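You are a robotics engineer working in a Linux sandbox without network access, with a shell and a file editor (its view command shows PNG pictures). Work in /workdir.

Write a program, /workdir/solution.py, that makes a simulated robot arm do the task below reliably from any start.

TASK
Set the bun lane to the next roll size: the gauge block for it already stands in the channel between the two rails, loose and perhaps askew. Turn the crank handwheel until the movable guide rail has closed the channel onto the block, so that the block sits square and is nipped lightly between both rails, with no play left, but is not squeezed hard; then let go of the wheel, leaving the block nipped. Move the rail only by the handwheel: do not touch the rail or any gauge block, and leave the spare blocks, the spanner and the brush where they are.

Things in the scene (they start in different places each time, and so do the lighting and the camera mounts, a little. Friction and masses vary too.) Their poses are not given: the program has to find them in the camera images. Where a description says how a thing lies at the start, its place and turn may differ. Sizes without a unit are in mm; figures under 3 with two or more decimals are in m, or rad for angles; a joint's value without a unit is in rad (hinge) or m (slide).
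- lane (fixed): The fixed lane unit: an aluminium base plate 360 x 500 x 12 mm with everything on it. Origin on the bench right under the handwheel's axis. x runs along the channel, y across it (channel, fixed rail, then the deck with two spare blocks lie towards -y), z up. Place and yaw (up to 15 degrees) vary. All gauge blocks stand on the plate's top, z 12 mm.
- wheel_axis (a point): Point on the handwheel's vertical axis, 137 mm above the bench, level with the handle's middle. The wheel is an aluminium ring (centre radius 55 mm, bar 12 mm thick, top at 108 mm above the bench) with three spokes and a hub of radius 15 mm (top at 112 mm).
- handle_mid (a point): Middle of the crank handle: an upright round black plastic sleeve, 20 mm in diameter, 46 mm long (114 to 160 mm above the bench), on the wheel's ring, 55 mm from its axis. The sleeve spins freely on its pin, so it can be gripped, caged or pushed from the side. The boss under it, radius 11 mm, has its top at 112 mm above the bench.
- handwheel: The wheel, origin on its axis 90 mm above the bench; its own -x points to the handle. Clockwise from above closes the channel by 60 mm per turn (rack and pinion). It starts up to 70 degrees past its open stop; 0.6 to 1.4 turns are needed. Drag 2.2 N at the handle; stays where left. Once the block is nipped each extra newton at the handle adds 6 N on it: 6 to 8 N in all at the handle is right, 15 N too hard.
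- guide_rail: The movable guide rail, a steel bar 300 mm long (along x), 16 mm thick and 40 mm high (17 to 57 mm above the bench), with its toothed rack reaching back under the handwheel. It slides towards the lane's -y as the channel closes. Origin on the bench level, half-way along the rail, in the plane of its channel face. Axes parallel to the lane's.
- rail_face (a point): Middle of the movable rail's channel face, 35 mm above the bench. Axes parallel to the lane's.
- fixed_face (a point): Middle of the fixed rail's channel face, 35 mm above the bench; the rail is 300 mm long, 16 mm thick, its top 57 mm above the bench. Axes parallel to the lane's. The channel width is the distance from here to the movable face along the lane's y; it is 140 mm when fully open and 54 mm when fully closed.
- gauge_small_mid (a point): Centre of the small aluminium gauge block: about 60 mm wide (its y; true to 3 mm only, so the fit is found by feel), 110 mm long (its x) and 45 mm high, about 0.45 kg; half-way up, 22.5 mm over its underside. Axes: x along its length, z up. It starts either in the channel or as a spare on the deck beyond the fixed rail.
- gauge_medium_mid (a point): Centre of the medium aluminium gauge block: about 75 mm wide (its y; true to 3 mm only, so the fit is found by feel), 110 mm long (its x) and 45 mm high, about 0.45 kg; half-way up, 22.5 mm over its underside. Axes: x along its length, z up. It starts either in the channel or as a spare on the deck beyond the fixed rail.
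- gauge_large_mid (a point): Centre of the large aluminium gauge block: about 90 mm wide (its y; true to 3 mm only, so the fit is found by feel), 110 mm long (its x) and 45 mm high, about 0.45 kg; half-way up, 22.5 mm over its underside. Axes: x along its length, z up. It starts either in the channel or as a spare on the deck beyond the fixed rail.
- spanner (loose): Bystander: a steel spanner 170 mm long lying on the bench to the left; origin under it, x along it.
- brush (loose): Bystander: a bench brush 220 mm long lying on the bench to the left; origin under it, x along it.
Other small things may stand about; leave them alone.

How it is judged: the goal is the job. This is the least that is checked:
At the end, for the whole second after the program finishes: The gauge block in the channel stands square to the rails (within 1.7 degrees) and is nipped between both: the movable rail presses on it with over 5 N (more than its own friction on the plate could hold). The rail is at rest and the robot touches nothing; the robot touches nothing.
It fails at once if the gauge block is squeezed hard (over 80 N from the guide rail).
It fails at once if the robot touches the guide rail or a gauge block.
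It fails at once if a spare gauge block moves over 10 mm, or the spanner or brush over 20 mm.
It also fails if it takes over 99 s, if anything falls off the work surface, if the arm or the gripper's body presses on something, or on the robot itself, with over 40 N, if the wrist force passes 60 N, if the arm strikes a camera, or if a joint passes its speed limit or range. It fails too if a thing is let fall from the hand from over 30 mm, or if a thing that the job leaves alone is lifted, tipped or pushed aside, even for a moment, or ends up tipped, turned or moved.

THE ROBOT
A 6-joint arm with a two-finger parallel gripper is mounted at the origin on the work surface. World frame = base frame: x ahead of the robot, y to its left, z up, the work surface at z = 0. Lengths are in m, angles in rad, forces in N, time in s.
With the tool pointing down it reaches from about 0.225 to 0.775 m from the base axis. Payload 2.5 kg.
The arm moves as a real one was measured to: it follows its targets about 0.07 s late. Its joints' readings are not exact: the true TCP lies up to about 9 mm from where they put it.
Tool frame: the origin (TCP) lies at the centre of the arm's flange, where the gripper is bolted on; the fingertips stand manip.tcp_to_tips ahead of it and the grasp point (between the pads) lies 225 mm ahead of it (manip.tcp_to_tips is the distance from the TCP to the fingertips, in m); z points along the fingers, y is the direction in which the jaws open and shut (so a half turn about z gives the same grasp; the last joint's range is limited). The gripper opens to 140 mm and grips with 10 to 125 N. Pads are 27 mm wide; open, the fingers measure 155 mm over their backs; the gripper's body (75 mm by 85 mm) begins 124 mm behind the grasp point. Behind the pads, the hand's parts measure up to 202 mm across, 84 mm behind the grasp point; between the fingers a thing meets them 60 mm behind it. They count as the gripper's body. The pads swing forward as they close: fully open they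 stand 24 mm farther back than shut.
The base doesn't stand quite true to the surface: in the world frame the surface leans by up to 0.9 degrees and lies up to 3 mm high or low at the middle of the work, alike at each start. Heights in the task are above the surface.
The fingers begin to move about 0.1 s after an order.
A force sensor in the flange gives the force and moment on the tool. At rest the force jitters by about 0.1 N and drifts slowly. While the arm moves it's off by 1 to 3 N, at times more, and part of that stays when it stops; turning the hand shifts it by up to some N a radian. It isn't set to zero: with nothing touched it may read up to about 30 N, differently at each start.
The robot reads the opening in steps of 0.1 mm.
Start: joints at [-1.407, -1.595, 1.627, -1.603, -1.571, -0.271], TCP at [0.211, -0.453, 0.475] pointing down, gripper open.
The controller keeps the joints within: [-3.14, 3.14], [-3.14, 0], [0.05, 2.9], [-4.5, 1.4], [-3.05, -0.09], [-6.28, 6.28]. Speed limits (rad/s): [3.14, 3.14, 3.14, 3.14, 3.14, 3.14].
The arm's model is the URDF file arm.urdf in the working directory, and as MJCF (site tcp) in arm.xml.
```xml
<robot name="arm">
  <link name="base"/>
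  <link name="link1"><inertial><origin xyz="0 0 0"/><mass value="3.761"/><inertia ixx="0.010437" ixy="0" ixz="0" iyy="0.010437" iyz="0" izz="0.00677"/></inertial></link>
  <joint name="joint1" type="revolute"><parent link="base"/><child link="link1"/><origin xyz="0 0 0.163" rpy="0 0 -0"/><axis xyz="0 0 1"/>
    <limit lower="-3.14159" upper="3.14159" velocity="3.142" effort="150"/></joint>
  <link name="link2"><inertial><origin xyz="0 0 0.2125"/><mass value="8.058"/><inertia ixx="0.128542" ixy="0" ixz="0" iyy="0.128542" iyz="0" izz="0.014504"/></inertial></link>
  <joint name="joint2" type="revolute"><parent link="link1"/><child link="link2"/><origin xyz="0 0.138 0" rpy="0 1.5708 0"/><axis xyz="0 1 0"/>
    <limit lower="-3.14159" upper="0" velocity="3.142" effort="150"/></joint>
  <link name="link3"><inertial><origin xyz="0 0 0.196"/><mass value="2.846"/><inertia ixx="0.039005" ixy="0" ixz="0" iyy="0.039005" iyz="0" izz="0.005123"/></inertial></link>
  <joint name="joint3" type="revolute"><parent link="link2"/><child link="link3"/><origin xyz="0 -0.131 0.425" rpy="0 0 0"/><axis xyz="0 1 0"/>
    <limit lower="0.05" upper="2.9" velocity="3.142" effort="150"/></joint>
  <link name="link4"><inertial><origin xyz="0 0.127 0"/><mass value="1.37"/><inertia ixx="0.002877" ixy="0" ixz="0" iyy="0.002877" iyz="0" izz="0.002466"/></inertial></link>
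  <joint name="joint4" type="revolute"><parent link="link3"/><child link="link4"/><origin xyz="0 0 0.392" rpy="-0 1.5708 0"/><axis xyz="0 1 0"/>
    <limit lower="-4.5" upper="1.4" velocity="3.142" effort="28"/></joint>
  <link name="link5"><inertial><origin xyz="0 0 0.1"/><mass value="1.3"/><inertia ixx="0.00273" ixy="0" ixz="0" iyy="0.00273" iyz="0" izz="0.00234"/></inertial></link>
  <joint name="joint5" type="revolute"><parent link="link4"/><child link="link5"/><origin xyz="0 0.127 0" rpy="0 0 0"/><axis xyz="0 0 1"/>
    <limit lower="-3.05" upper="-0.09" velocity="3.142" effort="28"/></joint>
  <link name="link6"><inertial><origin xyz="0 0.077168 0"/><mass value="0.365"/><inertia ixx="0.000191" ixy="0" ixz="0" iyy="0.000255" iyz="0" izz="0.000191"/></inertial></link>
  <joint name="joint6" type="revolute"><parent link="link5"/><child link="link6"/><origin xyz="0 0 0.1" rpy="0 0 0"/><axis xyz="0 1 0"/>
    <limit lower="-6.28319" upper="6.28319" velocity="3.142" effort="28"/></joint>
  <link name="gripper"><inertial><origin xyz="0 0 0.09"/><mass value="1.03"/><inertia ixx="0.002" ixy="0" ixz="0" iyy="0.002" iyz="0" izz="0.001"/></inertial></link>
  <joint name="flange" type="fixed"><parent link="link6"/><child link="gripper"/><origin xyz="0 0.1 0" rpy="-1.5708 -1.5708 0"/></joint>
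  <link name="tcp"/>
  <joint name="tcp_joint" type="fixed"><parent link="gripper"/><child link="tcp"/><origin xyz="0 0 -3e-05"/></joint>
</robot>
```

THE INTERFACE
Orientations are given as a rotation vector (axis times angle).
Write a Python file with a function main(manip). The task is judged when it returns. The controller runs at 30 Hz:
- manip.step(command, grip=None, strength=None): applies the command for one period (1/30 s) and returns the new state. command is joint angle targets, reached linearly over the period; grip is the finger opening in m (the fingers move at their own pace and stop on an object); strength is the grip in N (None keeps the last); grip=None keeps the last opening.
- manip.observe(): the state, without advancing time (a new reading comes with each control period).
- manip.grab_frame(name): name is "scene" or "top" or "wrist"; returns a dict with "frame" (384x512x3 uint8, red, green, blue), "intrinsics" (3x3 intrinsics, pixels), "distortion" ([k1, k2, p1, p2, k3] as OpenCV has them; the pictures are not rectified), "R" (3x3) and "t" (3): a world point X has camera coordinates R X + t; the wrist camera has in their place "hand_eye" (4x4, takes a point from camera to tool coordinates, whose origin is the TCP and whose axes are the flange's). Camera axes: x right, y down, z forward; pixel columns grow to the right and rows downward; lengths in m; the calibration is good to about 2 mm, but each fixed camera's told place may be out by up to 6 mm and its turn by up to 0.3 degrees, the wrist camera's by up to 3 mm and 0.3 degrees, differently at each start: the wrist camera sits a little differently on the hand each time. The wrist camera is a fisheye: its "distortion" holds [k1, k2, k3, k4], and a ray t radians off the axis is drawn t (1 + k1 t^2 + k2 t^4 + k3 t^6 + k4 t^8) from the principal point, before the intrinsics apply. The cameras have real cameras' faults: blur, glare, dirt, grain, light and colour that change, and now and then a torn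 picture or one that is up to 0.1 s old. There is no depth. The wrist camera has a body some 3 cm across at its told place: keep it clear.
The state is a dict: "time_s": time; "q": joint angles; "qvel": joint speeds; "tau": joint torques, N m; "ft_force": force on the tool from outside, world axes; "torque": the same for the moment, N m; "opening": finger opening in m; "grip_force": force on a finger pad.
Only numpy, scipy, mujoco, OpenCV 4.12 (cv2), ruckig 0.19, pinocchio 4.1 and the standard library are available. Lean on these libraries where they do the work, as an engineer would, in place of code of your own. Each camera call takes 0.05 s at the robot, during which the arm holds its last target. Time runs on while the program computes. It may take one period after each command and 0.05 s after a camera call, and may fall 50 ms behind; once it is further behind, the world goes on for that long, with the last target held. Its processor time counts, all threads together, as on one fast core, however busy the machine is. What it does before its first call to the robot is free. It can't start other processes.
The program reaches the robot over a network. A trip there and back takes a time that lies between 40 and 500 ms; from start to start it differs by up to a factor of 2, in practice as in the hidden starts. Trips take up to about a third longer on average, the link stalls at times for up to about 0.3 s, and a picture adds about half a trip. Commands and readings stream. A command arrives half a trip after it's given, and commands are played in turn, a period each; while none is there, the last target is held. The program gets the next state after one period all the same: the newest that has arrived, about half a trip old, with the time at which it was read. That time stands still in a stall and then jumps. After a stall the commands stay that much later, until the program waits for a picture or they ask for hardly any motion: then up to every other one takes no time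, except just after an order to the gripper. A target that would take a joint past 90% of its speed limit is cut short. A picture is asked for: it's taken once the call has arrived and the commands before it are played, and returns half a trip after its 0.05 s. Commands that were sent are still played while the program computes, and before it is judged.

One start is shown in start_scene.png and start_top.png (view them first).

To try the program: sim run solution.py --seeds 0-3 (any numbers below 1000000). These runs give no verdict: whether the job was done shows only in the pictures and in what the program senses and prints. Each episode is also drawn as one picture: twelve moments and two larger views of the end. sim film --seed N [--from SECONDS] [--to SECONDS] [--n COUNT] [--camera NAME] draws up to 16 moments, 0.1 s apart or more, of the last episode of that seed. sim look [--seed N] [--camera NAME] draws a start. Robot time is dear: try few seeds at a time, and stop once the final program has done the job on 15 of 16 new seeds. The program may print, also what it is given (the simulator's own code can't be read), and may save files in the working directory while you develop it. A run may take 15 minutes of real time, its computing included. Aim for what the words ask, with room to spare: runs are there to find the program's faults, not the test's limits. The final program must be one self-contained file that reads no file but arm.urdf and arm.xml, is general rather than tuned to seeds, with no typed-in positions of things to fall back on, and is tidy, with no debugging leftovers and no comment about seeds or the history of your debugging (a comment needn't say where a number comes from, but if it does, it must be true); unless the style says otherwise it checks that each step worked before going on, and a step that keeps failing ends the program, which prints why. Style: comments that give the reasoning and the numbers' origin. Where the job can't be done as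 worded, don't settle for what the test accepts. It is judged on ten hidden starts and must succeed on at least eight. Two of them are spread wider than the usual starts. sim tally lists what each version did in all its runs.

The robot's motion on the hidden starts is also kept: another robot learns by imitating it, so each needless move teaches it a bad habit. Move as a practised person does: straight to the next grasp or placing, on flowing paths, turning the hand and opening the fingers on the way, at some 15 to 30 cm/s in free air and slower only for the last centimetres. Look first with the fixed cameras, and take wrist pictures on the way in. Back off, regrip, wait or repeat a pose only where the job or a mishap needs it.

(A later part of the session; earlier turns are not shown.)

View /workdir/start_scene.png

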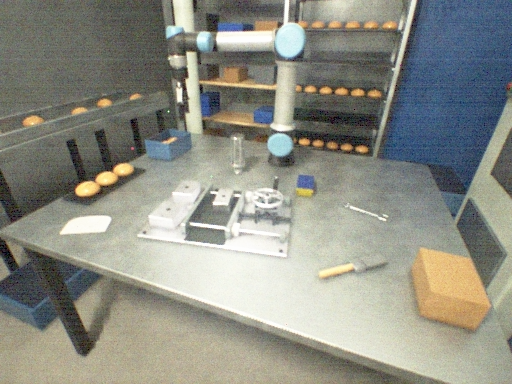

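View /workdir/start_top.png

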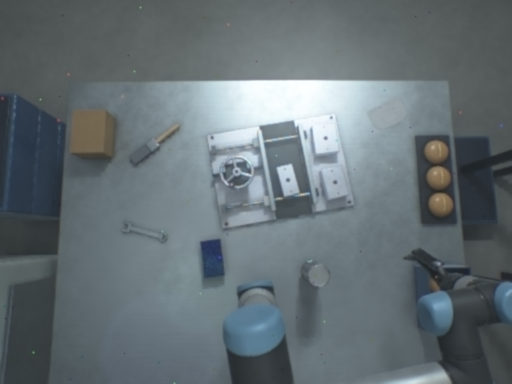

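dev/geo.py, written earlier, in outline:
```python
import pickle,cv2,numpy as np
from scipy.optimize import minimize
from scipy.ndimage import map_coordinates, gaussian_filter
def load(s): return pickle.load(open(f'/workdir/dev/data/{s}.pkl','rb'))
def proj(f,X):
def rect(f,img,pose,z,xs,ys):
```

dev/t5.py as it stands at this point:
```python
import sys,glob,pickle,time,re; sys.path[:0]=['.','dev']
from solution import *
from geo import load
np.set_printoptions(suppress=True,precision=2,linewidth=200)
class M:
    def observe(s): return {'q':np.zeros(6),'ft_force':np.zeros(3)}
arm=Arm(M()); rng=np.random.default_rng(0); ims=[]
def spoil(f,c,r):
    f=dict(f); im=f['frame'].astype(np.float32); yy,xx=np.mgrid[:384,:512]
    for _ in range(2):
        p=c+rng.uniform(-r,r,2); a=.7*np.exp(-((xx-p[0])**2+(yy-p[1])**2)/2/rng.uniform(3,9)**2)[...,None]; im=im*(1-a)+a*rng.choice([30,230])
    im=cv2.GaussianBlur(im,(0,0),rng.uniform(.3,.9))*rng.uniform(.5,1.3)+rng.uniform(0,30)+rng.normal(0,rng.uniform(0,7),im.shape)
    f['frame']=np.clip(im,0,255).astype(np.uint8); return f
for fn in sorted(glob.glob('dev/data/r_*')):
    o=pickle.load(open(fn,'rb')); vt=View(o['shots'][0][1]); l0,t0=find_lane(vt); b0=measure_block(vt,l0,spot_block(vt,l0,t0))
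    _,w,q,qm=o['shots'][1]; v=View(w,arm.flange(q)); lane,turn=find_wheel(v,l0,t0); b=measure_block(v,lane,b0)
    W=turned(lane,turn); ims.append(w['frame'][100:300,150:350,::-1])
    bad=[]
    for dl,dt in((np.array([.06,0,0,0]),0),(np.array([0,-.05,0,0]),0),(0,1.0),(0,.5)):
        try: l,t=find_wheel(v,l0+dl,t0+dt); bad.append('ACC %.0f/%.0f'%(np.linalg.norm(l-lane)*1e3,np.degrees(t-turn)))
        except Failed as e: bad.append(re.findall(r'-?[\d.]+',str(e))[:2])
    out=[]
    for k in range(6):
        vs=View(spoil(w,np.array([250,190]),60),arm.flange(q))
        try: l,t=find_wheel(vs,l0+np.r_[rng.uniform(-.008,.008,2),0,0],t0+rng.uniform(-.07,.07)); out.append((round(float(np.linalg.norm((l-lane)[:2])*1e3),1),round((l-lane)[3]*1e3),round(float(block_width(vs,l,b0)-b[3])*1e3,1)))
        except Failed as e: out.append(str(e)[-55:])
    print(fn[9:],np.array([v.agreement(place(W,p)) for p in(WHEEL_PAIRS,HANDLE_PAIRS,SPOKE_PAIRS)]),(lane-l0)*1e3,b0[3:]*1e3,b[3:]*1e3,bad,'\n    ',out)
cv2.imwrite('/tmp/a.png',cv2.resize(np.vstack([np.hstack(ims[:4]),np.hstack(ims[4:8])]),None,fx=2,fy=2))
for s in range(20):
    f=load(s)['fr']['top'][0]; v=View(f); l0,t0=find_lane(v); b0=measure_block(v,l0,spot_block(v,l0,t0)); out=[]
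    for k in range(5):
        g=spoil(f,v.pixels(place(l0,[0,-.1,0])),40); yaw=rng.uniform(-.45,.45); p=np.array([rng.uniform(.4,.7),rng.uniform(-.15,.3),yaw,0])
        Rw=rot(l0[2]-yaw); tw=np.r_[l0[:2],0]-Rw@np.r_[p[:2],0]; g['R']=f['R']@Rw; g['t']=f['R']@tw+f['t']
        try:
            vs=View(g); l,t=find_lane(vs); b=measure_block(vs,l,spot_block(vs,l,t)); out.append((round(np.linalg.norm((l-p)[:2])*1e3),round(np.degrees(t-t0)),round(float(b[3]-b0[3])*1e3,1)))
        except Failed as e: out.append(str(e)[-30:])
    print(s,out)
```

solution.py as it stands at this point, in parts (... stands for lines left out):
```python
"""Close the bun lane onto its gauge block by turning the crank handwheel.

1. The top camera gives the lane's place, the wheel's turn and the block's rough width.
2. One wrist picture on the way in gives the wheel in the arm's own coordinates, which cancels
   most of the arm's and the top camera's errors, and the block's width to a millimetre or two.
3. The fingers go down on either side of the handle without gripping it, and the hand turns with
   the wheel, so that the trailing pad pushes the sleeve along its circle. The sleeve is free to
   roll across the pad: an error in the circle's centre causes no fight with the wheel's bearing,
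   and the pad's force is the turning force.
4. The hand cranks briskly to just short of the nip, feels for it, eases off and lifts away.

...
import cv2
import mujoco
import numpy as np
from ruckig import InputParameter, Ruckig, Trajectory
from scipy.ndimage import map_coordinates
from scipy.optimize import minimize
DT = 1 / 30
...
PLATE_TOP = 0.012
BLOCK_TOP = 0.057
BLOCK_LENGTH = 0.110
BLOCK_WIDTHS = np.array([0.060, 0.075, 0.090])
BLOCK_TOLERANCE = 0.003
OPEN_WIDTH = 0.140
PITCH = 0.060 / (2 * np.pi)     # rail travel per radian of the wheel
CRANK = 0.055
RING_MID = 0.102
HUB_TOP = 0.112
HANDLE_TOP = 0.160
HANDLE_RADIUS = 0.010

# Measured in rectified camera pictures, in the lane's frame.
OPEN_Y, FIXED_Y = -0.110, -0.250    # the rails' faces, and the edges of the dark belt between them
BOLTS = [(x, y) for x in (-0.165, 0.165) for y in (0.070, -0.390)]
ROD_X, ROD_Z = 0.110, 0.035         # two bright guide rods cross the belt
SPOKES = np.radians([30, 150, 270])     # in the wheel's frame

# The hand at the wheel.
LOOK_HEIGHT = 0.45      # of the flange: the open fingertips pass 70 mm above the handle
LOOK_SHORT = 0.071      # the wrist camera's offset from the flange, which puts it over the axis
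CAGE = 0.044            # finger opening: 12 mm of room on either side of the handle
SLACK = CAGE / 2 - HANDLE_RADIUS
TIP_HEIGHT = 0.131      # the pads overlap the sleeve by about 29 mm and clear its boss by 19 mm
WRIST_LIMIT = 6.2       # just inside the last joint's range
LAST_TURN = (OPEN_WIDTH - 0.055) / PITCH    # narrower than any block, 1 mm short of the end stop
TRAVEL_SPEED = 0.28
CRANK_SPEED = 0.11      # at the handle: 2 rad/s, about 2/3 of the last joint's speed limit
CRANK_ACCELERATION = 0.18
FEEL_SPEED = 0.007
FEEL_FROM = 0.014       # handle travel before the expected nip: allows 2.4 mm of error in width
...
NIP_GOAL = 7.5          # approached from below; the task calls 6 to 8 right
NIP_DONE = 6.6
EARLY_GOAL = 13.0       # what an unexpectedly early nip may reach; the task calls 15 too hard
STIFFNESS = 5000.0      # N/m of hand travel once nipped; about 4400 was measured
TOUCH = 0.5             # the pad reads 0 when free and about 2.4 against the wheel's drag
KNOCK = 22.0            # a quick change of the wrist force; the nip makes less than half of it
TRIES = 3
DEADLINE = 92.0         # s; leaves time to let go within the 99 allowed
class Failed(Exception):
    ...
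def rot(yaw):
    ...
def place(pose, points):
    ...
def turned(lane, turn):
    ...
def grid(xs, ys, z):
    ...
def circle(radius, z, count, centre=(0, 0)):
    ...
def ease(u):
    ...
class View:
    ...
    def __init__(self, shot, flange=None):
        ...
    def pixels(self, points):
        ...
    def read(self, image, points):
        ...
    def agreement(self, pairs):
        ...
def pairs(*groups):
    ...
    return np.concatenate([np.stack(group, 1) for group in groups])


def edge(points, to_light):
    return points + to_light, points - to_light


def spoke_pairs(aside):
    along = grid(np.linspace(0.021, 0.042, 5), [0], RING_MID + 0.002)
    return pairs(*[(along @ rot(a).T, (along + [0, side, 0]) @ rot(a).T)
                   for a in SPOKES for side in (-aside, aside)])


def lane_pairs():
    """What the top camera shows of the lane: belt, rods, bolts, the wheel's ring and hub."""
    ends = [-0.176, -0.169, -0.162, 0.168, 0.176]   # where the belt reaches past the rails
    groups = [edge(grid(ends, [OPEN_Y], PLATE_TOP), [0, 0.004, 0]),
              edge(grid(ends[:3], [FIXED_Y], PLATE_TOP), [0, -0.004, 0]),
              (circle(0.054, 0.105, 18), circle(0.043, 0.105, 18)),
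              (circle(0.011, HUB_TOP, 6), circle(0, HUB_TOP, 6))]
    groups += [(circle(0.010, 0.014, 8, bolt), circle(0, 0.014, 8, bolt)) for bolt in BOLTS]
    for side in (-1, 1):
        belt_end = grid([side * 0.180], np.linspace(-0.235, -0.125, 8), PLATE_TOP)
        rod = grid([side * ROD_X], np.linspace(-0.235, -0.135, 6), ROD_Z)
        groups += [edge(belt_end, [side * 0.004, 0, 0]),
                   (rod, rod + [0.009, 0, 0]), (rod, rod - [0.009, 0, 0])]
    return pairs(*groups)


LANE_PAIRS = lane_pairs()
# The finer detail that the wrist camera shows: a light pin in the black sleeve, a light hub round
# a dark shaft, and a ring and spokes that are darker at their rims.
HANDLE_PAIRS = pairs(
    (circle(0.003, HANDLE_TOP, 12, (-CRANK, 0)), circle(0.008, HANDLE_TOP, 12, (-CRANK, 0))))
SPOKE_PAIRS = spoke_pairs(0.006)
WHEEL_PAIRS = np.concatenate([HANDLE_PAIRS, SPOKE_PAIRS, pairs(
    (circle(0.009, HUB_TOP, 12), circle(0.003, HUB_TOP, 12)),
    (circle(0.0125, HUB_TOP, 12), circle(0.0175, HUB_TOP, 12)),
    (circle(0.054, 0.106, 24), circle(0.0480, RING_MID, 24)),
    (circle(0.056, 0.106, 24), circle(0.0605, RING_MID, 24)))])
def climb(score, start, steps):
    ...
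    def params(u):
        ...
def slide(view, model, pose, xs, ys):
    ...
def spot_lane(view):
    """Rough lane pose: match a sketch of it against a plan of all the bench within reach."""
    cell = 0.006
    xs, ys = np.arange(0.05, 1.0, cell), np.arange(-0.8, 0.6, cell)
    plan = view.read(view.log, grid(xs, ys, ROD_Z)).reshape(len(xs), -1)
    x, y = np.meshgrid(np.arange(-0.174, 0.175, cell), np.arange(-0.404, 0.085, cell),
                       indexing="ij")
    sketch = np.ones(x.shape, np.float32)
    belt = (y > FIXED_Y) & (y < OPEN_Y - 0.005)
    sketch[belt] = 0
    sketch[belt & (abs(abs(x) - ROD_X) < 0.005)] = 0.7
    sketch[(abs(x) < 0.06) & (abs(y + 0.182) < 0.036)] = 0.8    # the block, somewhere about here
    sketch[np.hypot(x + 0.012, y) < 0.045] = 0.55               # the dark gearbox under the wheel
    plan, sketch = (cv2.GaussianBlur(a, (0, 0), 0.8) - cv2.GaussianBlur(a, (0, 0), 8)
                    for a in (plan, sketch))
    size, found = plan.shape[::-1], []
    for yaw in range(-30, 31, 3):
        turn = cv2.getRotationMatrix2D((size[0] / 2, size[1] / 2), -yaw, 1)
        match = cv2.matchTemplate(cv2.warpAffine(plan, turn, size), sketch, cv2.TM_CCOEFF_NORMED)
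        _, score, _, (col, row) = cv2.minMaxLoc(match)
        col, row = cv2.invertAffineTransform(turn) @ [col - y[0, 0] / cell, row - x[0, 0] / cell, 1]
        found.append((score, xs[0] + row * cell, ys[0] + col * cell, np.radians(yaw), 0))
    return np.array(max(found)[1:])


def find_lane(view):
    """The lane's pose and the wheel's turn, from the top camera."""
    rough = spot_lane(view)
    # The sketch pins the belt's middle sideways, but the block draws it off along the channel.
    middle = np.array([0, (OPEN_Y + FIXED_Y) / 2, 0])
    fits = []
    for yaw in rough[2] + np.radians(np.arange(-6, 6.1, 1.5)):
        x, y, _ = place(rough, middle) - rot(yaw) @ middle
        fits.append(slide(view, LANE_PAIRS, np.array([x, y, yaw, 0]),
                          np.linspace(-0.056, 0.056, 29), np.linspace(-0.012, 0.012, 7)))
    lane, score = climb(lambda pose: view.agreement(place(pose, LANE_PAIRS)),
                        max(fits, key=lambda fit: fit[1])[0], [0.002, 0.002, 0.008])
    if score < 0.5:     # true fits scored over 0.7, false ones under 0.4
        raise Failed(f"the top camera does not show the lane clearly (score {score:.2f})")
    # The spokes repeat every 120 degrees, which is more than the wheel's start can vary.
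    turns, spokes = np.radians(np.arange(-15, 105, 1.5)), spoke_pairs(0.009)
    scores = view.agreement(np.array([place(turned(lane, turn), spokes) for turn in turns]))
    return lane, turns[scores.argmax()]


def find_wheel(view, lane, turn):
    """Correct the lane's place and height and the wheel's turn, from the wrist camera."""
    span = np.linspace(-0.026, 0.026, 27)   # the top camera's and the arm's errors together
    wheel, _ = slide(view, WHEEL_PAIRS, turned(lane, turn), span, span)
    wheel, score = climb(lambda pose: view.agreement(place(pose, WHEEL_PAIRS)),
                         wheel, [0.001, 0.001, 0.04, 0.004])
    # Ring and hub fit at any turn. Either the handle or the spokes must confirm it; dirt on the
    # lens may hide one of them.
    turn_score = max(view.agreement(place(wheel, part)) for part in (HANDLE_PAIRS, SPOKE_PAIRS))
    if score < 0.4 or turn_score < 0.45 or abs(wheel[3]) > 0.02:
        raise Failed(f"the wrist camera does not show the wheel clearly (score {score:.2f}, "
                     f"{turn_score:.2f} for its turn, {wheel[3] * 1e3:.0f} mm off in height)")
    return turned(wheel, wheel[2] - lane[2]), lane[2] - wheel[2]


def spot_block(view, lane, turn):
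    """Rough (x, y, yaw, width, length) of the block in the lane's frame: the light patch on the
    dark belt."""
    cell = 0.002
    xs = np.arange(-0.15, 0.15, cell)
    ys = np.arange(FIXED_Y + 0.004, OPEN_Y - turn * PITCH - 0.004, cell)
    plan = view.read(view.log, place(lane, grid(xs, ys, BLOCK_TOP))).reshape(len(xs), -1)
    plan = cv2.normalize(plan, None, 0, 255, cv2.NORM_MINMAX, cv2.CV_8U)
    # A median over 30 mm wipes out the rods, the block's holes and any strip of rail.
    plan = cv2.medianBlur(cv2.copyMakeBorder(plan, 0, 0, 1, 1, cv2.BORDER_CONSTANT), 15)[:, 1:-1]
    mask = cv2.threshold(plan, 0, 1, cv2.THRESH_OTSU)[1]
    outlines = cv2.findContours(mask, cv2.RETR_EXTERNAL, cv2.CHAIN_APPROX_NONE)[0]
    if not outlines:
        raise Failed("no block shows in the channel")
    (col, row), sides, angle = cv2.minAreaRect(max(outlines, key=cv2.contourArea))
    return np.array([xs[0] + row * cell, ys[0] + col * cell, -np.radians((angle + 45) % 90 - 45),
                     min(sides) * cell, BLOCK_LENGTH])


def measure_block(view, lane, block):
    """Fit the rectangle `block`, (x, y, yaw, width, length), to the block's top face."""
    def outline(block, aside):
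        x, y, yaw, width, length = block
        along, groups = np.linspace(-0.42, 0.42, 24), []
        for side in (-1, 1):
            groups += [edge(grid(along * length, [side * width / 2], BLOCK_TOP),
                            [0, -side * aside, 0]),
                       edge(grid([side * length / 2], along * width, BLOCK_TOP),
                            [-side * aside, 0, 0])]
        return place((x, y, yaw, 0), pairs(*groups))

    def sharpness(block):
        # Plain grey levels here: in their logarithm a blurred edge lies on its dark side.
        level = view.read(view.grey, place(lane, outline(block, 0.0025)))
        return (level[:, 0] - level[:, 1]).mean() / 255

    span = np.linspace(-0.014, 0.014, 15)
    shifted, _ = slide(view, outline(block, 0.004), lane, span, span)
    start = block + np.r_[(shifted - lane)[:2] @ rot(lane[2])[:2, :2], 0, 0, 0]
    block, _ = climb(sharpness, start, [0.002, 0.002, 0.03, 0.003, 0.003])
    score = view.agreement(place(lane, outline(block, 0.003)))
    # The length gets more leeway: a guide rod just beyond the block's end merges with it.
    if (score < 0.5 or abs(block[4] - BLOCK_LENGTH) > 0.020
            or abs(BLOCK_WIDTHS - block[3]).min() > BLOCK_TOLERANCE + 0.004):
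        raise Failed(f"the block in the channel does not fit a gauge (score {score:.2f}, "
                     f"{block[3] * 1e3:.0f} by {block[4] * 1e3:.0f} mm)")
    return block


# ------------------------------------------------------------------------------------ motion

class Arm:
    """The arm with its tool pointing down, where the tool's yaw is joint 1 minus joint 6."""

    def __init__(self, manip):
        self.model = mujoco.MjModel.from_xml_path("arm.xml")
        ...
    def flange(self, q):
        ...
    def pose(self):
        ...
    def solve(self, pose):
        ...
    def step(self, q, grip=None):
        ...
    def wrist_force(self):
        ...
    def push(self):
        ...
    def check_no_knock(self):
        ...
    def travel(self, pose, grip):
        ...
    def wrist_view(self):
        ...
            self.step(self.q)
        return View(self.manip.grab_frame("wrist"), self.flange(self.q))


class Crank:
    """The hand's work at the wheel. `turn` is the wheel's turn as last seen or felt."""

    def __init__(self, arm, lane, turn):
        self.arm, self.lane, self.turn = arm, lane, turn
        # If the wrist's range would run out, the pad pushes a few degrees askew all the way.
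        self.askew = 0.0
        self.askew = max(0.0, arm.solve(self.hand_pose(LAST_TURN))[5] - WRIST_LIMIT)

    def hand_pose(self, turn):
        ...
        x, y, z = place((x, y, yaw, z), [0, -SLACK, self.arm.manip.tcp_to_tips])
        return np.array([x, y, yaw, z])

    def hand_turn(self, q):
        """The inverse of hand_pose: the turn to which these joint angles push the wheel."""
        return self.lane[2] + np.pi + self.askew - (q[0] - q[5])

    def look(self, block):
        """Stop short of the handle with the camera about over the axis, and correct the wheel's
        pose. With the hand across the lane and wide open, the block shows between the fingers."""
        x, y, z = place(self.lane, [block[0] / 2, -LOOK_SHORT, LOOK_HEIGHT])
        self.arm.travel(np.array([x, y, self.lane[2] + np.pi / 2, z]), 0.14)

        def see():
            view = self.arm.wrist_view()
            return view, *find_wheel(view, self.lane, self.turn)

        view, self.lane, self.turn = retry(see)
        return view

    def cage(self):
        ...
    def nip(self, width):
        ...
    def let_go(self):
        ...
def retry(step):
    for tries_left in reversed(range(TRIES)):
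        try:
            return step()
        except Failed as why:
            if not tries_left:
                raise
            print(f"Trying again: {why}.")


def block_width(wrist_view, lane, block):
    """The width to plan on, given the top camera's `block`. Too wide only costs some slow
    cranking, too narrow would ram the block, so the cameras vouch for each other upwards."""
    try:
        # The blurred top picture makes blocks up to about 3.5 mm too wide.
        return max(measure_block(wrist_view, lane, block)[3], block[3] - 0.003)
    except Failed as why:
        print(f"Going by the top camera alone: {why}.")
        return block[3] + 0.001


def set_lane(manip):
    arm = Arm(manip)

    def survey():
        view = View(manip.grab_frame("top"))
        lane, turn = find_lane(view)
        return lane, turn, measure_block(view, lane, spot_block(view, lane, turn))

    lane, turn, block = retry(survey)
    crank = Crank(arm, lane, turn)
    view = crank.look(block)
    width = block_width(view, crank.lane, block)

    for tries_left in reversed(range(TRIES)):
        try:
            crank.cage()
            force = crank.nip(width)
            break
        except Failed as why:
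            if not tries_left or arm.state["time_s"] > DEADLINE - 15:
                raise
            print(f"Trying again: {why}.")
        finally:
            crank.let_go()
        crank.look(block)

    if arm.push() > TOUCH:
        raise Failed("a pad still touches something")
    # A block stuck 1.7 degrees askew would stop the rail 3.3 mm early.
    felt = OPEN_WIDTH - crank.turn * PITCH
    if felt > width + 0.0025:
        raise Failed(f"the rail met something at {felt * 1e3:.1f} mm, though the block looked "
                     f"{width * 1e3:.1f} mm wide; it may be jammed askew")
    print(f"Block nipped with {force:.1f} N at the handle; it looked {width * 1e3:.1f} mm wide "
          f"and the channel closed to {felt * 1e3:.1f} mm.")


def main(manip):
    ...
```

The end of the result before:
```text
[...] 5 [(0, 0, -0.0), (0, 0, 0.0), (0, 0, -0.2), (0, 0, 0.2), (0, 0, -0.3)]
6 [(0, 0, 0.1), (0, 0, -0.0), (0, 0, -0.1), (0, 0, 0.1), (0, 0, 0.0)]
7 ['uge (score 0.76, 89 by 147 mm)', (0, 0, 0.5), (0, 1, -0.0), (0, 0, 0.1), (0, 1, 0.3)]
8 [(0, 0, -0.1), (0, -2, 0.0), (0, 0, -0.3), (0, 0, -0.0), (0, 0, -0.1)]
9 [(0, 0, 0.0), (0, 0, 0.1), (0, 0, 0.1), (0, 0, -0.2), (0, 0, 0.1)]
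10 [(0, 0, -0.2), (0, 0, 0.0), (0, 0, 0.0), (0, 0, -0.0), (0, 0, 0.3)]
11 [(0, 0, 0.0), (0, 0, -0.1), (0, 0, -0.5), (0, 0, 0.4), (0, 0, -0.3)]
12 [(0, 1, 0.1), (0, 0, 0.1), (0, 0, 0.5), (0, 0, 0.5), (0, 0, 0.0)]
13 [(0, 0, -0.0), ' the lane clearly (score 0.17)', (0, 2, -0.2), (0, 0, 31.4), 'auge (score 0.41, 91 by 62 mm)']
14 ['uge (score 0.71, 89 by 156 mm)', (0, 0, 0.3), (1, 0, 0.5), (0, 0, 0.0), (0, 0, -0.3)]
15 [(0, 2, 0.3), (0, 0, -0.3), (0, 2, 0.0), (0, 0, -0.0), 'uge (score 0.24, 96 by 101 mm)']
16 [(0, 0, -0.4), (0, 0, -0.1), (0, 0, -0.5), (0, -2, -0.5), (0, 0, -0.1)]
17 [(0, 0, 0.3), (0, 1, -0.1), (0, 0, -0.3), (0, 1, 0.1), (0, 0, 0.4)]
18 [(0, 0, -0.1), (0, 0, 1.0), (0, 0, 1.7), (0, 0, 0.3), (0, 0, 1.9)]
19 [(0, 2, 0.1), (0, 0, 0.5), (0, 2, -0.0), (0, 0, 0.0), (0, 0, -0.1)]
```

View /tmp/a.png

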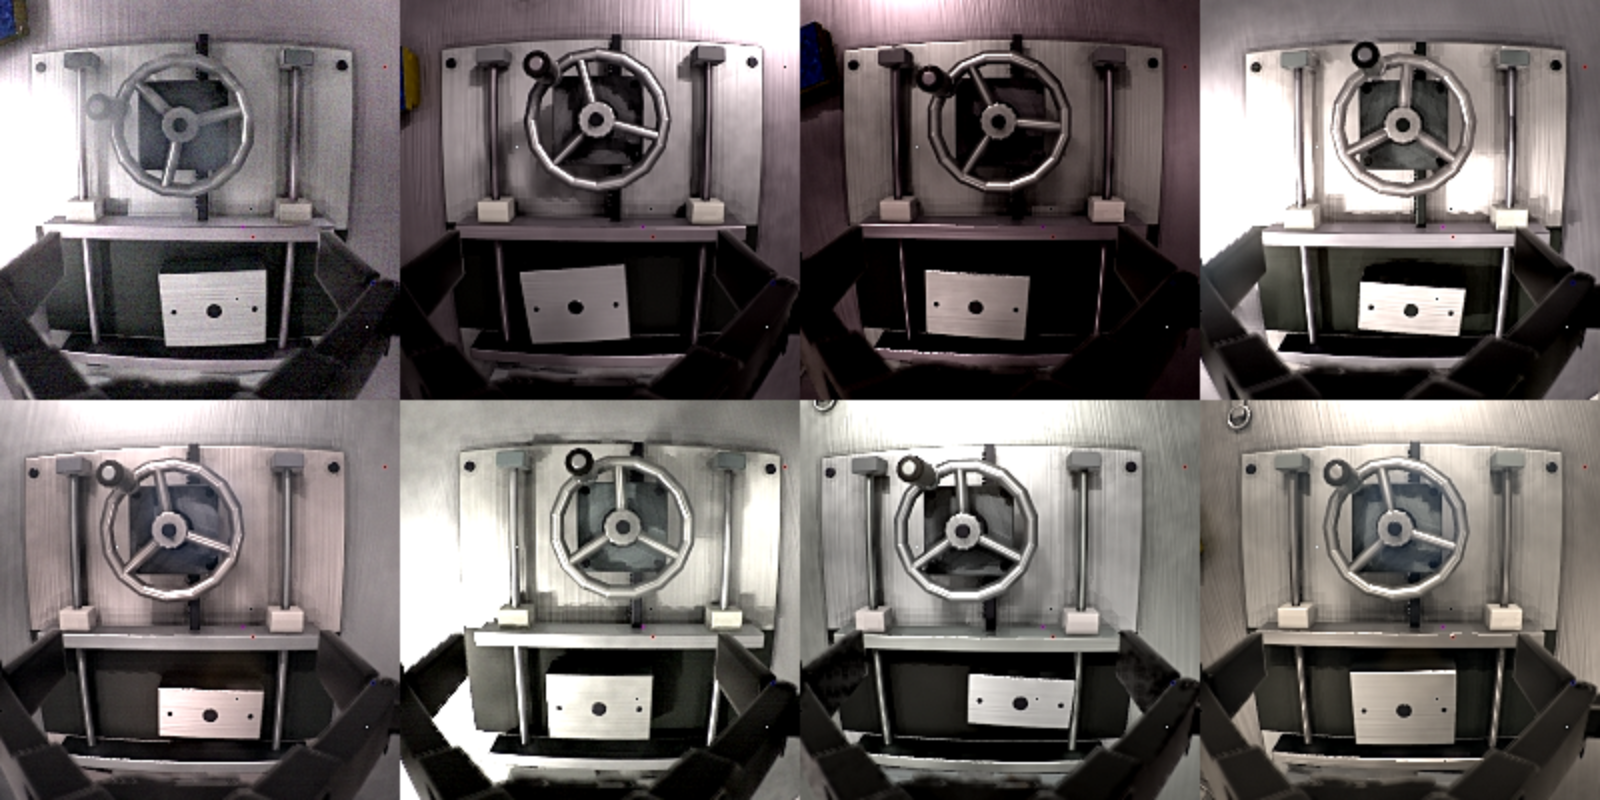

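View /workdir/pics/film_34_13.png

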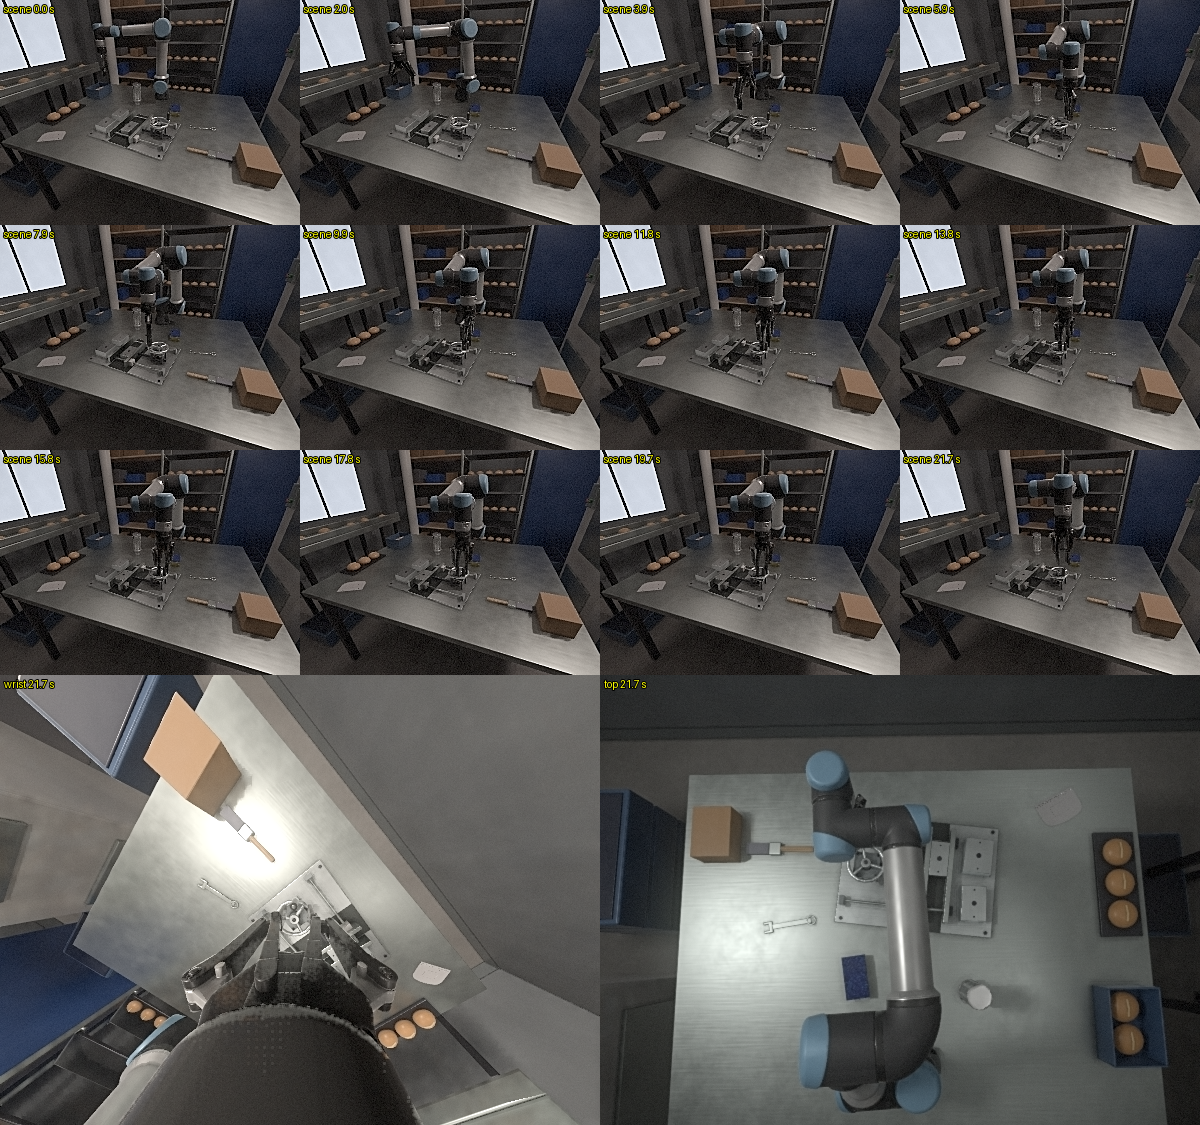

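```bash
cd /workdir; python - <<'E'
s=open('solution.py').read()
def rep(a,b):
    global s
    assert s.count(a)==1,a
    s=s.replace(a,b)
def between(a,b,new):
    global s
    i=s.index(a); j=s.index(b,i); s=s[:i]+new+s[j:]
rep("1. The top camera gives the lane's place, the wheel's turn and the block's rough width.","1. The top camera gives the lane's place and the block's rough width.")
rep("2. One wrist picture on the way in gives the wheel in the arm's own coordinates, which cancels\n   most of the arm's and the top camera's errors, and the block's width to a millimetre or two.",
"2. One wrist picture on the way in gives the wheel's turn, the block's width to a millimetre or\n   two, and the wheel's place in the arm's own coordinates, which cancels most of the arm's and\n   the top camera's errors.")
rep("HANDLE_RADIUS = 0.010\n","HANDLE_RADIUS = 0.010\nUSUAL_TURN = np.radians(35)     # the middle of the wheel's starting range\n")
between("def spoke_pairs","def lane_pairs","")
between("LANE_PAIRS = lane_pairs()","def climb",'''def block_pairs(block, aside):
    """The outline of the block's light top face; `block` is (x, y, yaw, width, length)."""
    x, y, yaw, width, length = block
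    along, groups = np.linspace(-0.42, 0.42, 12), []
    for side in (-1, 1):
        groups += [edge(grid(along * length, [side * width / 2], BLOCK_TOP), [0, -side * aside, 0]),
                   edge(grid([side * length / 2], along * width, BLOCK_TOP), [-side * aside, 0, 0])]
    return place((x, y, yaw, 0), pairs(*groups))


LANE_PAIRS = lane_pairs()
# The finer detail that the wrist camera shows: a light hub round a dark shaft, a ring and spokes
# that are darker at their rims, and a light pin in the black sleeve.
ROUND_PAIRS = pairs((circle(0.009, HUB_TOP, 12), circle(0.003, HUB_TOP, 12)),
                    (circle(0.0125, HUB_TOP, 12), circle(0.0175, HUB_TOP, 12)),
                    (circle(0.054, 0.106, 24), circle(0.0480, RING_MID, 24)),
                    (circle(0.056, 0.106, 24), circle(0.0605, RING_MID, 24)))
SPOKE = grid(np.linspace(0.021, 0.042, 5), [0], RING_MID + 0.002)
SPOKE_PAIRS = pairs(*[(SPOKE @ rot(a).T, (SPOKE + [0, side, 0]) @ rot(a).T)
                      for a in SPOKE_ANGLES for side in (-0.006, 0.006)])
PIN_PAIRS = pairs((circle(0.003, HANDLE_TOP, 12, (-CRANK, 0)),
                   circle(0.008, HANDLE_TOP, 12, (-CRANK, 0))))
WHEEL_PAIRS = np.concatenate([ROUND_PAIRS, SPOKE_PAIRS, PIN_PAIRS])


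''')
rep("SPOKES = np.radians([30, 150, 270])     # in","SPOKE_ANGLES = np.radians([30, 150, 270])   # in")
rep('''"""Rough lane pose: match a sketch of it against a plan of all the bench within reach."""''','''"""Rough lane poses, best first: a sketch of it matched against a plan of the bench."""''')
rep("    return np.array(max(found)[1:])\n","    return np.array(sorted(found, reverse=True))[:, 1:]\n")
between("def find_lane","# ------------------------------------------------------------------------------------ motion",'''def find_lane(view):
    """The lane's pose, from the top camera."""
    middle, tried = np.array([0, (OPEN_Y + FIXED_Y) / 2, 0]), []
    for rough in spot_lane(view)[:10]:
        if any((abs(rough - other)[:3] < [0.04, 0.04, 0.1]).all() for other in tried):
            continue
        tried.append(rough)
        # The sketch pins the belt's middle sideways, but the block draws it off along the channel.
        fits = []
        for yaw in rough[2] + np.radians(np.arange(-6, 6.1, 1.5)):
            x, y, _ = place(rough, middle) - rot(yaw) @ middle
            fits.append(slide(view, LANE_PAIRS, np.array([x, y, yaw, 0]),
                              np.linspace(-0.056, 0.056, 29), np.linspace(-0.012, 0.012, 7)))
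        lane, score = climb(lambda pose: view.agreement(place(pose, LANE_PAIRS)),
                            max(fits, key=lambda fit: fit[1])[0], [0.002, 0.002, 0.008])
        if score > 0.5:     # true fits scored over 0.7, false ones under 0.4
            return lane
    raise Failed("the top camera does not show the lane clearly")


def find_wheel(view, lane, turn):
    """The lane's pose with place and height corrected, and the wheel's turn, from the wrist
    camera. The spokes repeat every 120 degrees, so `turn` must be right to within 60."""
    span = np.linspace(-0.030, 0.030, 31)   # the top camera's and the arm's errors together
    centred, _ = slide(view, ROUND_PAIRS, lane, span, span)
    wheels = [turned(centred, turn + offset) for offset in np.radians(np.arange(-60, 60, 2))]
    scores = view.agreement(np.array([place(wheel, SPOKE_PAIRS) for wheel in wheels]))
    wheel, score = climb(lambda pose: view.agreement(place(pose, WHEEL_PAIRS)),
                         wheels[scores.argmax()], [0.001, 0.001, 0.02, 0.004])
    spokes = view.agreement(place(wheel, SPOKE_PAIRS))
    if score < 0.45 or spokes < 0.5 or abs(wheel[3]) > 0.02:
        raise Failed(f"the wrist camera does not show the wheel clearly (score {score:.2f}, "
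                     f"spokes {spokes:.2f}, {wheel[3] * 1e3:.0f} mm off in height)")
    return turned(wheel, wheel[2] - lane[2]), lane[2] - wheel[2]


def find_block(view, lane):
    """(x, y, yaw, width, length) of the block in the channel, in the lane's frame; None if what
    shows there fits no gauge."""
    fits = []
    for width in BLOCK_WIDTHS:
        room = (OPEN_WIDTH - width) / 2
        for yaw in np.radians(np.arange(-24, 25, 8)):
            block = np.array([0, (OPEN_Y + FIXED_Y) / 2, yaw, width, BLOCK_LENGTH])
            shifted, score = slide(view, block_pairs(block, 0.005)[::2], lane,
                                   np.arange(-0.07, 0.071, 0.005), np.arange(-room, room, 0.005))
            block[:2] += (shifted - lane)[:2] @ rot(lane[2])[:2, :2]
            fits.append((block, score))

    def sharpness(block):
        # Plain grey levels here: in their logarithm a blurred edge lies on its dark side.
        level = view.read(view.grey, place(lane, block_pairs(block, 0.0025)))
        return (level[:, 0] - level[:, 1]).mean() / 255

    block, _ = climb(sharpness, max(fits, key=lambda fit: fit[1])[0],
                     [0.002, 0.002, 0.04, 0.003, 0.003])
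    # The length gets more leeway: a guide rod just beyond the block's end merges with it.
    fitting = (view.agreement(place(lane, block_pairs(block, 0.003))) > 0.5
               and abs(BLOCK_WIDTHS - block[3]).min() < BLOCK_TOLERANCE + 0.004
               and abs(block[4] - BLOCK_LENGTH) < 0.020)
    return block if fitting else None


def planning_width(from_top, from_wrist):
    """The width to plan on. Too wide only costs some slow cranking, while too narrow would ram
    the block, so doubt is settled upwards."""
    if from_top is None and from_wrist is None:
        raise Failed("neither camera shows a gauge block in the channel")
    if from_wrist is None:
        return from_top[3] + 0.001
    if from_top is None:
        return from_wrist[3]
    # The blurred top picture makes blocks up to about 3.5 mm too wide.
    return max(from_wrist[3], from_top[3] - 0.003)


''')
between("    def __init__(self, arm, lane, turn):","        # If the wrist's range","""    def __init__(self, arm, lane):
        self.arm, self.lane, self.turn = arm, lane, USUAL_TURN
""")
between("    def look(self, block):","    def cage",'''    def hover(self, along):
        """Stop short of the handle with the camera over the wheel, `along` from its axis. With
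        the hand across the lane and wide open, the channel shows between the fingers."""
        x, y, z = place(self.lane, [along, -LOOK_SHORT, LOOK_HEIGHT])
        self.arm.travel(np.array([x, y, self.lane[2] + np.pi / 2, z]), 0.14)

    def look(self):
        view = self.arm.wrist_view()
        self.lane, self.turn = find_wheel(view, self.lane, self.turn)
        return view

''')
between("def block_width","    for tries_left in reversed(range(TRIES)):\n        try:\n            crank.cage()",'''def set_lane(manip):
    arm = Arm(manip)

    def survey():
        view = View(manip.grab_frame("top"))
        lane = find_lane(view)
        return Crank(arm, lane), find_block(view, lane)

    def measure():
        view = crank.look()
        return planning_width(block, find_block(view, crank.lane))

    crank, block = retry(survey)
    crank.hover(0.0 if block is None else block[0] / 2)     # keeps the fingers off the block's ends
    width = retry(measure)

''')
rep("        crank.look(block)\n","        crank.hover(0.0)\n        retry(crank.look)\n")
rep("# keeps the fingers off the block's ends","# so no finger hides the block")
open('solution.py','w').write(s)
E
cat > dev/t5.py <<'E'
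import sys,glob,pickle,time,re; sys.path[:0]=['.','dev']
from solution import *
from geo import load
np.set_printoptions(suppress=True,precision=2,linewidth=200)
class M:
    def observe(s): return {'q':np.zeros(6),'ft_force':np.zeros(3)}
arm=Arm(M()); rng=np.random.default_rng(0); ims=[]
def spoil(f,c,r):
    f=dict(f); im=f['frame'].astype(np.float32); yy,xx=np.mgrid[:384,:512]
    for _ in range(2):
        p=c+rng.uniform(-r,r,2); a=.7*np.exp(-((xx-p[0])**2+(yy-p[1])**2)/2/rng.uniform(3,9)**2)[...,None]; im=im*(1-a)+a*rng.choice([30,230])
    im=cv2.GaussianBlur(im,(0,0),rng.uniform(.3,.9))*rng.uniform(.5,1.3)+rng.uniform(0,30)+rng.normal(0,rng.uniform(0,7),im.shape)
    f['frame']=np.clip(im,0,255).astype(np.uint8); return f
dw=lambda a,b: None if a is None else round(float(a[3]-b[3])*1e3,1)
for fn in sorted(glob.glob('dev/data/r_*')):
    o=pickle.load(open(fn,'rb')); T0=time.time(); vt=View(o['shots'][0][1]); l0=find_lane(vt); b0=find_block(vt,l0); T1=time.time()
    _,w,q,qm=o['shots'][1]; v=View(w,arm.flange(q)); lane,turn=find_wheel(v,l0,USUAL_TURN); b=find_block(v,lane); T2=time.time()
    W=turned(lane,turn); bad=[]
    for dl in(np.array([.06,0,0,0]),np.array([0,-.05,0,0])):
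        try: l,t=find_wheel(v,l0+dl,USUAL_TURN); bad.append('ACC %.0f/%.0f'%(np.linalg.norm(l-lane)*1e3,np.degrees(t-turn)))
        except Failed as e: bad.append(re.findall(r'-?[\d.]+',str(e))[:2])
    out=[]
    for k in range(8):
        vs=View(spoil(w,np.array([250,190]),60),arm.flange(q))
        try: l,t=find_wheel(vs,l0+np.r_[rng.uniform(-.008,.008,2),0,0],USUAL_TURN); out.append((round(float(np.linalg.norm((l-lane)[:2])*1e3),1),round(np.degrees(t-turn)),dw(find_block(vs,l),b)))
        except Failed as e: out.append(str(e)[-55:])
    print(fn[9:],np.array([T1-T0,T2-T1]),np.array([v.agreement(place(W,p)) for p in(WHEEL_PAIRS,PIN_PAIRS,SPOKE_PAIRS)]),(lane-l0)*1e3,round(np.degrees(turn),1),b0[3:]*1e3,b[3:]*1e3,bad,'\n    ',out)
for s in range(20):
    f=load(s)['fr']['top'][0]; v=View(f); l0=find_lane(v); b0=find_block(v,l0); out=[]
    for k in range(6):
        g=spoil(f,v.pixels(place(l0,[0,-.1,0])),40); yaw=rng.uniform(-.45,.45); p=np.array([rng.uniform(.4,.7),rng.uniform(-.15,.3),yaw,0])
        Rw=rot(l0[2]-yaw); tw=np.r_[l0[:2],0]-Rw@np.r_[p[:2],0]; g['R']=f['R']@Rw; g['t']=f['R']@tw+f['t']
        try:
            vs=View(g); l=find_lane(vs); out.append((round(np.linalg.norm((l-p)[:2])*1e3),dw(find_block(vs,l),b0)))
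        except Failed as e: out.append(str(e)[-30:])
    print(s,b0[3:]*1e3,out)
E
OMP_NUM_THREADS=1 python dev/t5.py
```

```text
r_104014.pkl [0.29 0.27] [0.67 0.41 0.94] [ 3.34 -3.07 -0.   -1.07] 14.9 [ 87.71 111.59] [ 88.6  111.14] [['0.24', '0.23'], ['0.22', '0.14']] 
     [(0.1, 0, -0.1), (0.0, 0, -0.1), (0.1, 0, -0.1), (0.1, 0, 0.0), (0.1, 0, -0.2), (0.1, 0, -0.2), (0.1, 0, -0.1), (0.2, 0, -0.3)]
r_175872.pkl [0.26 0.21] [0.83 0.94 0.95] [ 4.11  2.25  0.   -2.21] 42.4 [ 89.95 110.96] [ 88.92 109.64] [['0.26', '0.15'], ['0.27', '0.19']] 
     [(0.0, 0, 0.0), (0.2, 0, -0.2), (0.2, 0, -0.2), (0.1, 0, -0.1), (0.1, 0, -0.1), (0.1, 0, -0.0), (0.4, 1, -0.4), (0.0, 0, 0.0)]
r_234572.pkl [0.22 0.18] [0.93 0.99 0.99] [ 5.09 -0.02  0.   -3.59] 32.1 [ 78.47 109.88] [ 77.35 109.06] [['0.34', '0.19'], ['0.34', '0.14']] 
     [(0.2, 1, -0.0), (0.1, 0, 0.1), (0.1, 0, -0.0), (0.2, 0, 0.1), (0.5, 1, 0.3), (0.1, 0, -0.2), (0.1, 0, -0.3), (0.0, 0, 0.0)]
r_347926.pkl [0.3  0.21] [0.78 0.97 0.92] [ 7.33 -4.87 -0.   -2.65] 62.0 [ 58.17 111.75] [ 57.62 110.41] [['0.31', '0.26'], ['0.28', '0.29']] 
     [(0.3, 1, -0.0), (0.1, 0, 0.6), (0.4, 1, 0.1), (0.3, 1, -0.1), (0.0, 0, 0.3), (0.2, 0, -0.0), (0.5, 0, -0.1), (0.1, 0, 0.9)]
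r_362182.pkl [0.2  0.16] [0.84 0.95 0.92] [-1.46 -6.66 -0.   -1.15] 46.7 [ 59.69 111.35] [ 59.19 109.78] [['0.17', '0.21'], ['0.27', '0.20']] 
     [(0.0, 0, -0.0), (0.1, 0, 0.1), (0.5, 1, -0.1), (0.1, 0, -0.1), (0.0, 0, -0.0), (0.1, 0, 0.0), (0.0, 0, 0.0), (0.1, 0, 0.0)]
r_511237.pkl [0.27 0.19] [0.84 0.97 0.96] [11.91 -7.92 -0.   -1.01] 54.1 [ 77.14 111.14] [ 76.95 109.72] [['0.41', '0.63'], ['0.23', '0.21']] 
     [(0.1, 0, 0.2), (0.2, 0, 0.1), (0.0, 0, 0.1), (0.2, 0, 0.1), (0.1, 0, -0.0), (0.3, 0, 0.5), (0.2, 0, 0.1), (0.1, 0, 0.1)]
r_534332.pkl [0.26 0.19] [0.88 0.99 0.92] [-0.51 -7.11 -0.   -1.32] 53.4 [ 59.71 112.48] [ 58.47 117.24] [['0.31', '0.31'], ['0.36', '0.21']] 
     [(0.1, 0, 0.1), (0.4, 1, 0.1), (0.3, 0, -0.0), (0.0, 0, 0.0), (0.2, 0, 0.1), (0.0, 0, 0.1), (0.1, 0, -0.1), (0.0, 0, 0.0)]
r_574588.pkl [0.21 0.16] [0.8  0.96 0.93] [ 1.2  -5.6   0.   -1.57] 45.2 [ 90.98 110.8 ] [ 89.38 109.57] [['0.28', '0.29'], ['0.41', '0.22']] 
     [(0.3, 1, -0.4), (0.1, 0, 0.1), (0.1, 0, -0.1), (0.3, 0, -0.3), (0.1, 0, -0.1), (0.1, 0, -0.0), (0.2, 0, -0.0), (0.1, 0, 0.1)]
0 [ 78.4  111.63] [(0, -0.1), (0, 0.2), (0, -0.3), (0, 0.9), (0, -0.9), (0, -0.0)]
1 [ 57.91 110.25] [(0, 0.3), (0, -0.1), (0, -0.2), (0, 0.0), (0, -0.2), (0, -0.5)]
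2 [ 90.98 110.8 ] [(0, -0.1), (0, -0.2), (0, 0.3), (0, 0.3), (0, 0.4), (0, 0.1)]
3 [ 89.95 110.96] [(0, -0.2), (0, -0.1), (0, -0.0), (0, -0.1), (0, 0.0), 'does not show the lane clearly']
4 [ 58.17 111.75] [(0, 0.0), (0, -0.7), (0, -0.1), (0, 0.1), (0, -0.1), (0, 0.6)]
5 [ 78.47 109.88] [(0, 0.3), (0, -0.2), (0, -0.3), (0, 0.0), (0, 0.0), (0, -0.0)]
6 [ 87.71 111.59] [(0, 0.2), (0, 0.0), (0, -0.0), (0, 0.2), (0, -0.1), (0, 0.1)]
7 [ 89.21 110.94] [(0, -0.1), (0, 0.1), (0, 0.0), (0, 0.2), (0, 0.4), (0, -0.0)]
8 [ 89.86 112.47] [(0, -0.9), (0, -1.1), (0, -0.6), (0, -1.3), (0, -0.8), (0, -0.8)]
9 [ 59.69 111.35] [(0, 0.9), (0, -0.2), (0, -0.1), (0, 0.5), (0, -0.4), (0, -0.0)]
10 [ 87.57 110.09] [(0, 0.2), (0, -0.1), (0, -0.4), (0, -0.3), (0, -0.2), (0, 0.1)]
11 [ 77.14 111.14] [(0, 0.0), (0, 0.7), (0, -0.4), (0, 0.5), (0, -0.1), (0, 0.1)]
12 [ 60.99 111.12] [(0, 0.1), (0, 0.4), (0, 0.2), (0, -0.1), (1, 0.0), (0, 0.3)]
13 [ 59.71 112.48] [(0, -0.1), (0, -0.1), 'does not show the lane clearly', (0, 0.1), (0, 0.5), (0, 0.4)]
14 [ 88.46 110.24] [(0, 0.5), (0, 0.4), (0, -0.1), (0, 0.5), (0, -0.9), (0, 0.1)]
15 [ 77.33 109.93] [(0, 0.5), (0, 0.7), (0, -0.4), (0, -0.2), (0, 0.7), (0, 0.2)]
16 [ 59.54 110.5 ] [(0, -0.4), (0, -0.3), (0, -0.6), (0, -0.4), (0, -0.4), (0, -0.7)]
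17 [ 79.3  110.71] [(1, 0.2), (0, 0.2), (0, 0.0), (0, 0.1), (0, 0.1), (0, 0.1)]
18 [ 77.8  112.21] [(0, 0.6), (0, -0.6), (0, 1.8), (0, -0.2), (0, -0.1), (0, -0.4)]
19 [ 58.8  109.88] [(0, -0.4), (0, -0.0), (0, -0.2), (0, -0.6), (0, 0.2), (0, 0.0)]
```

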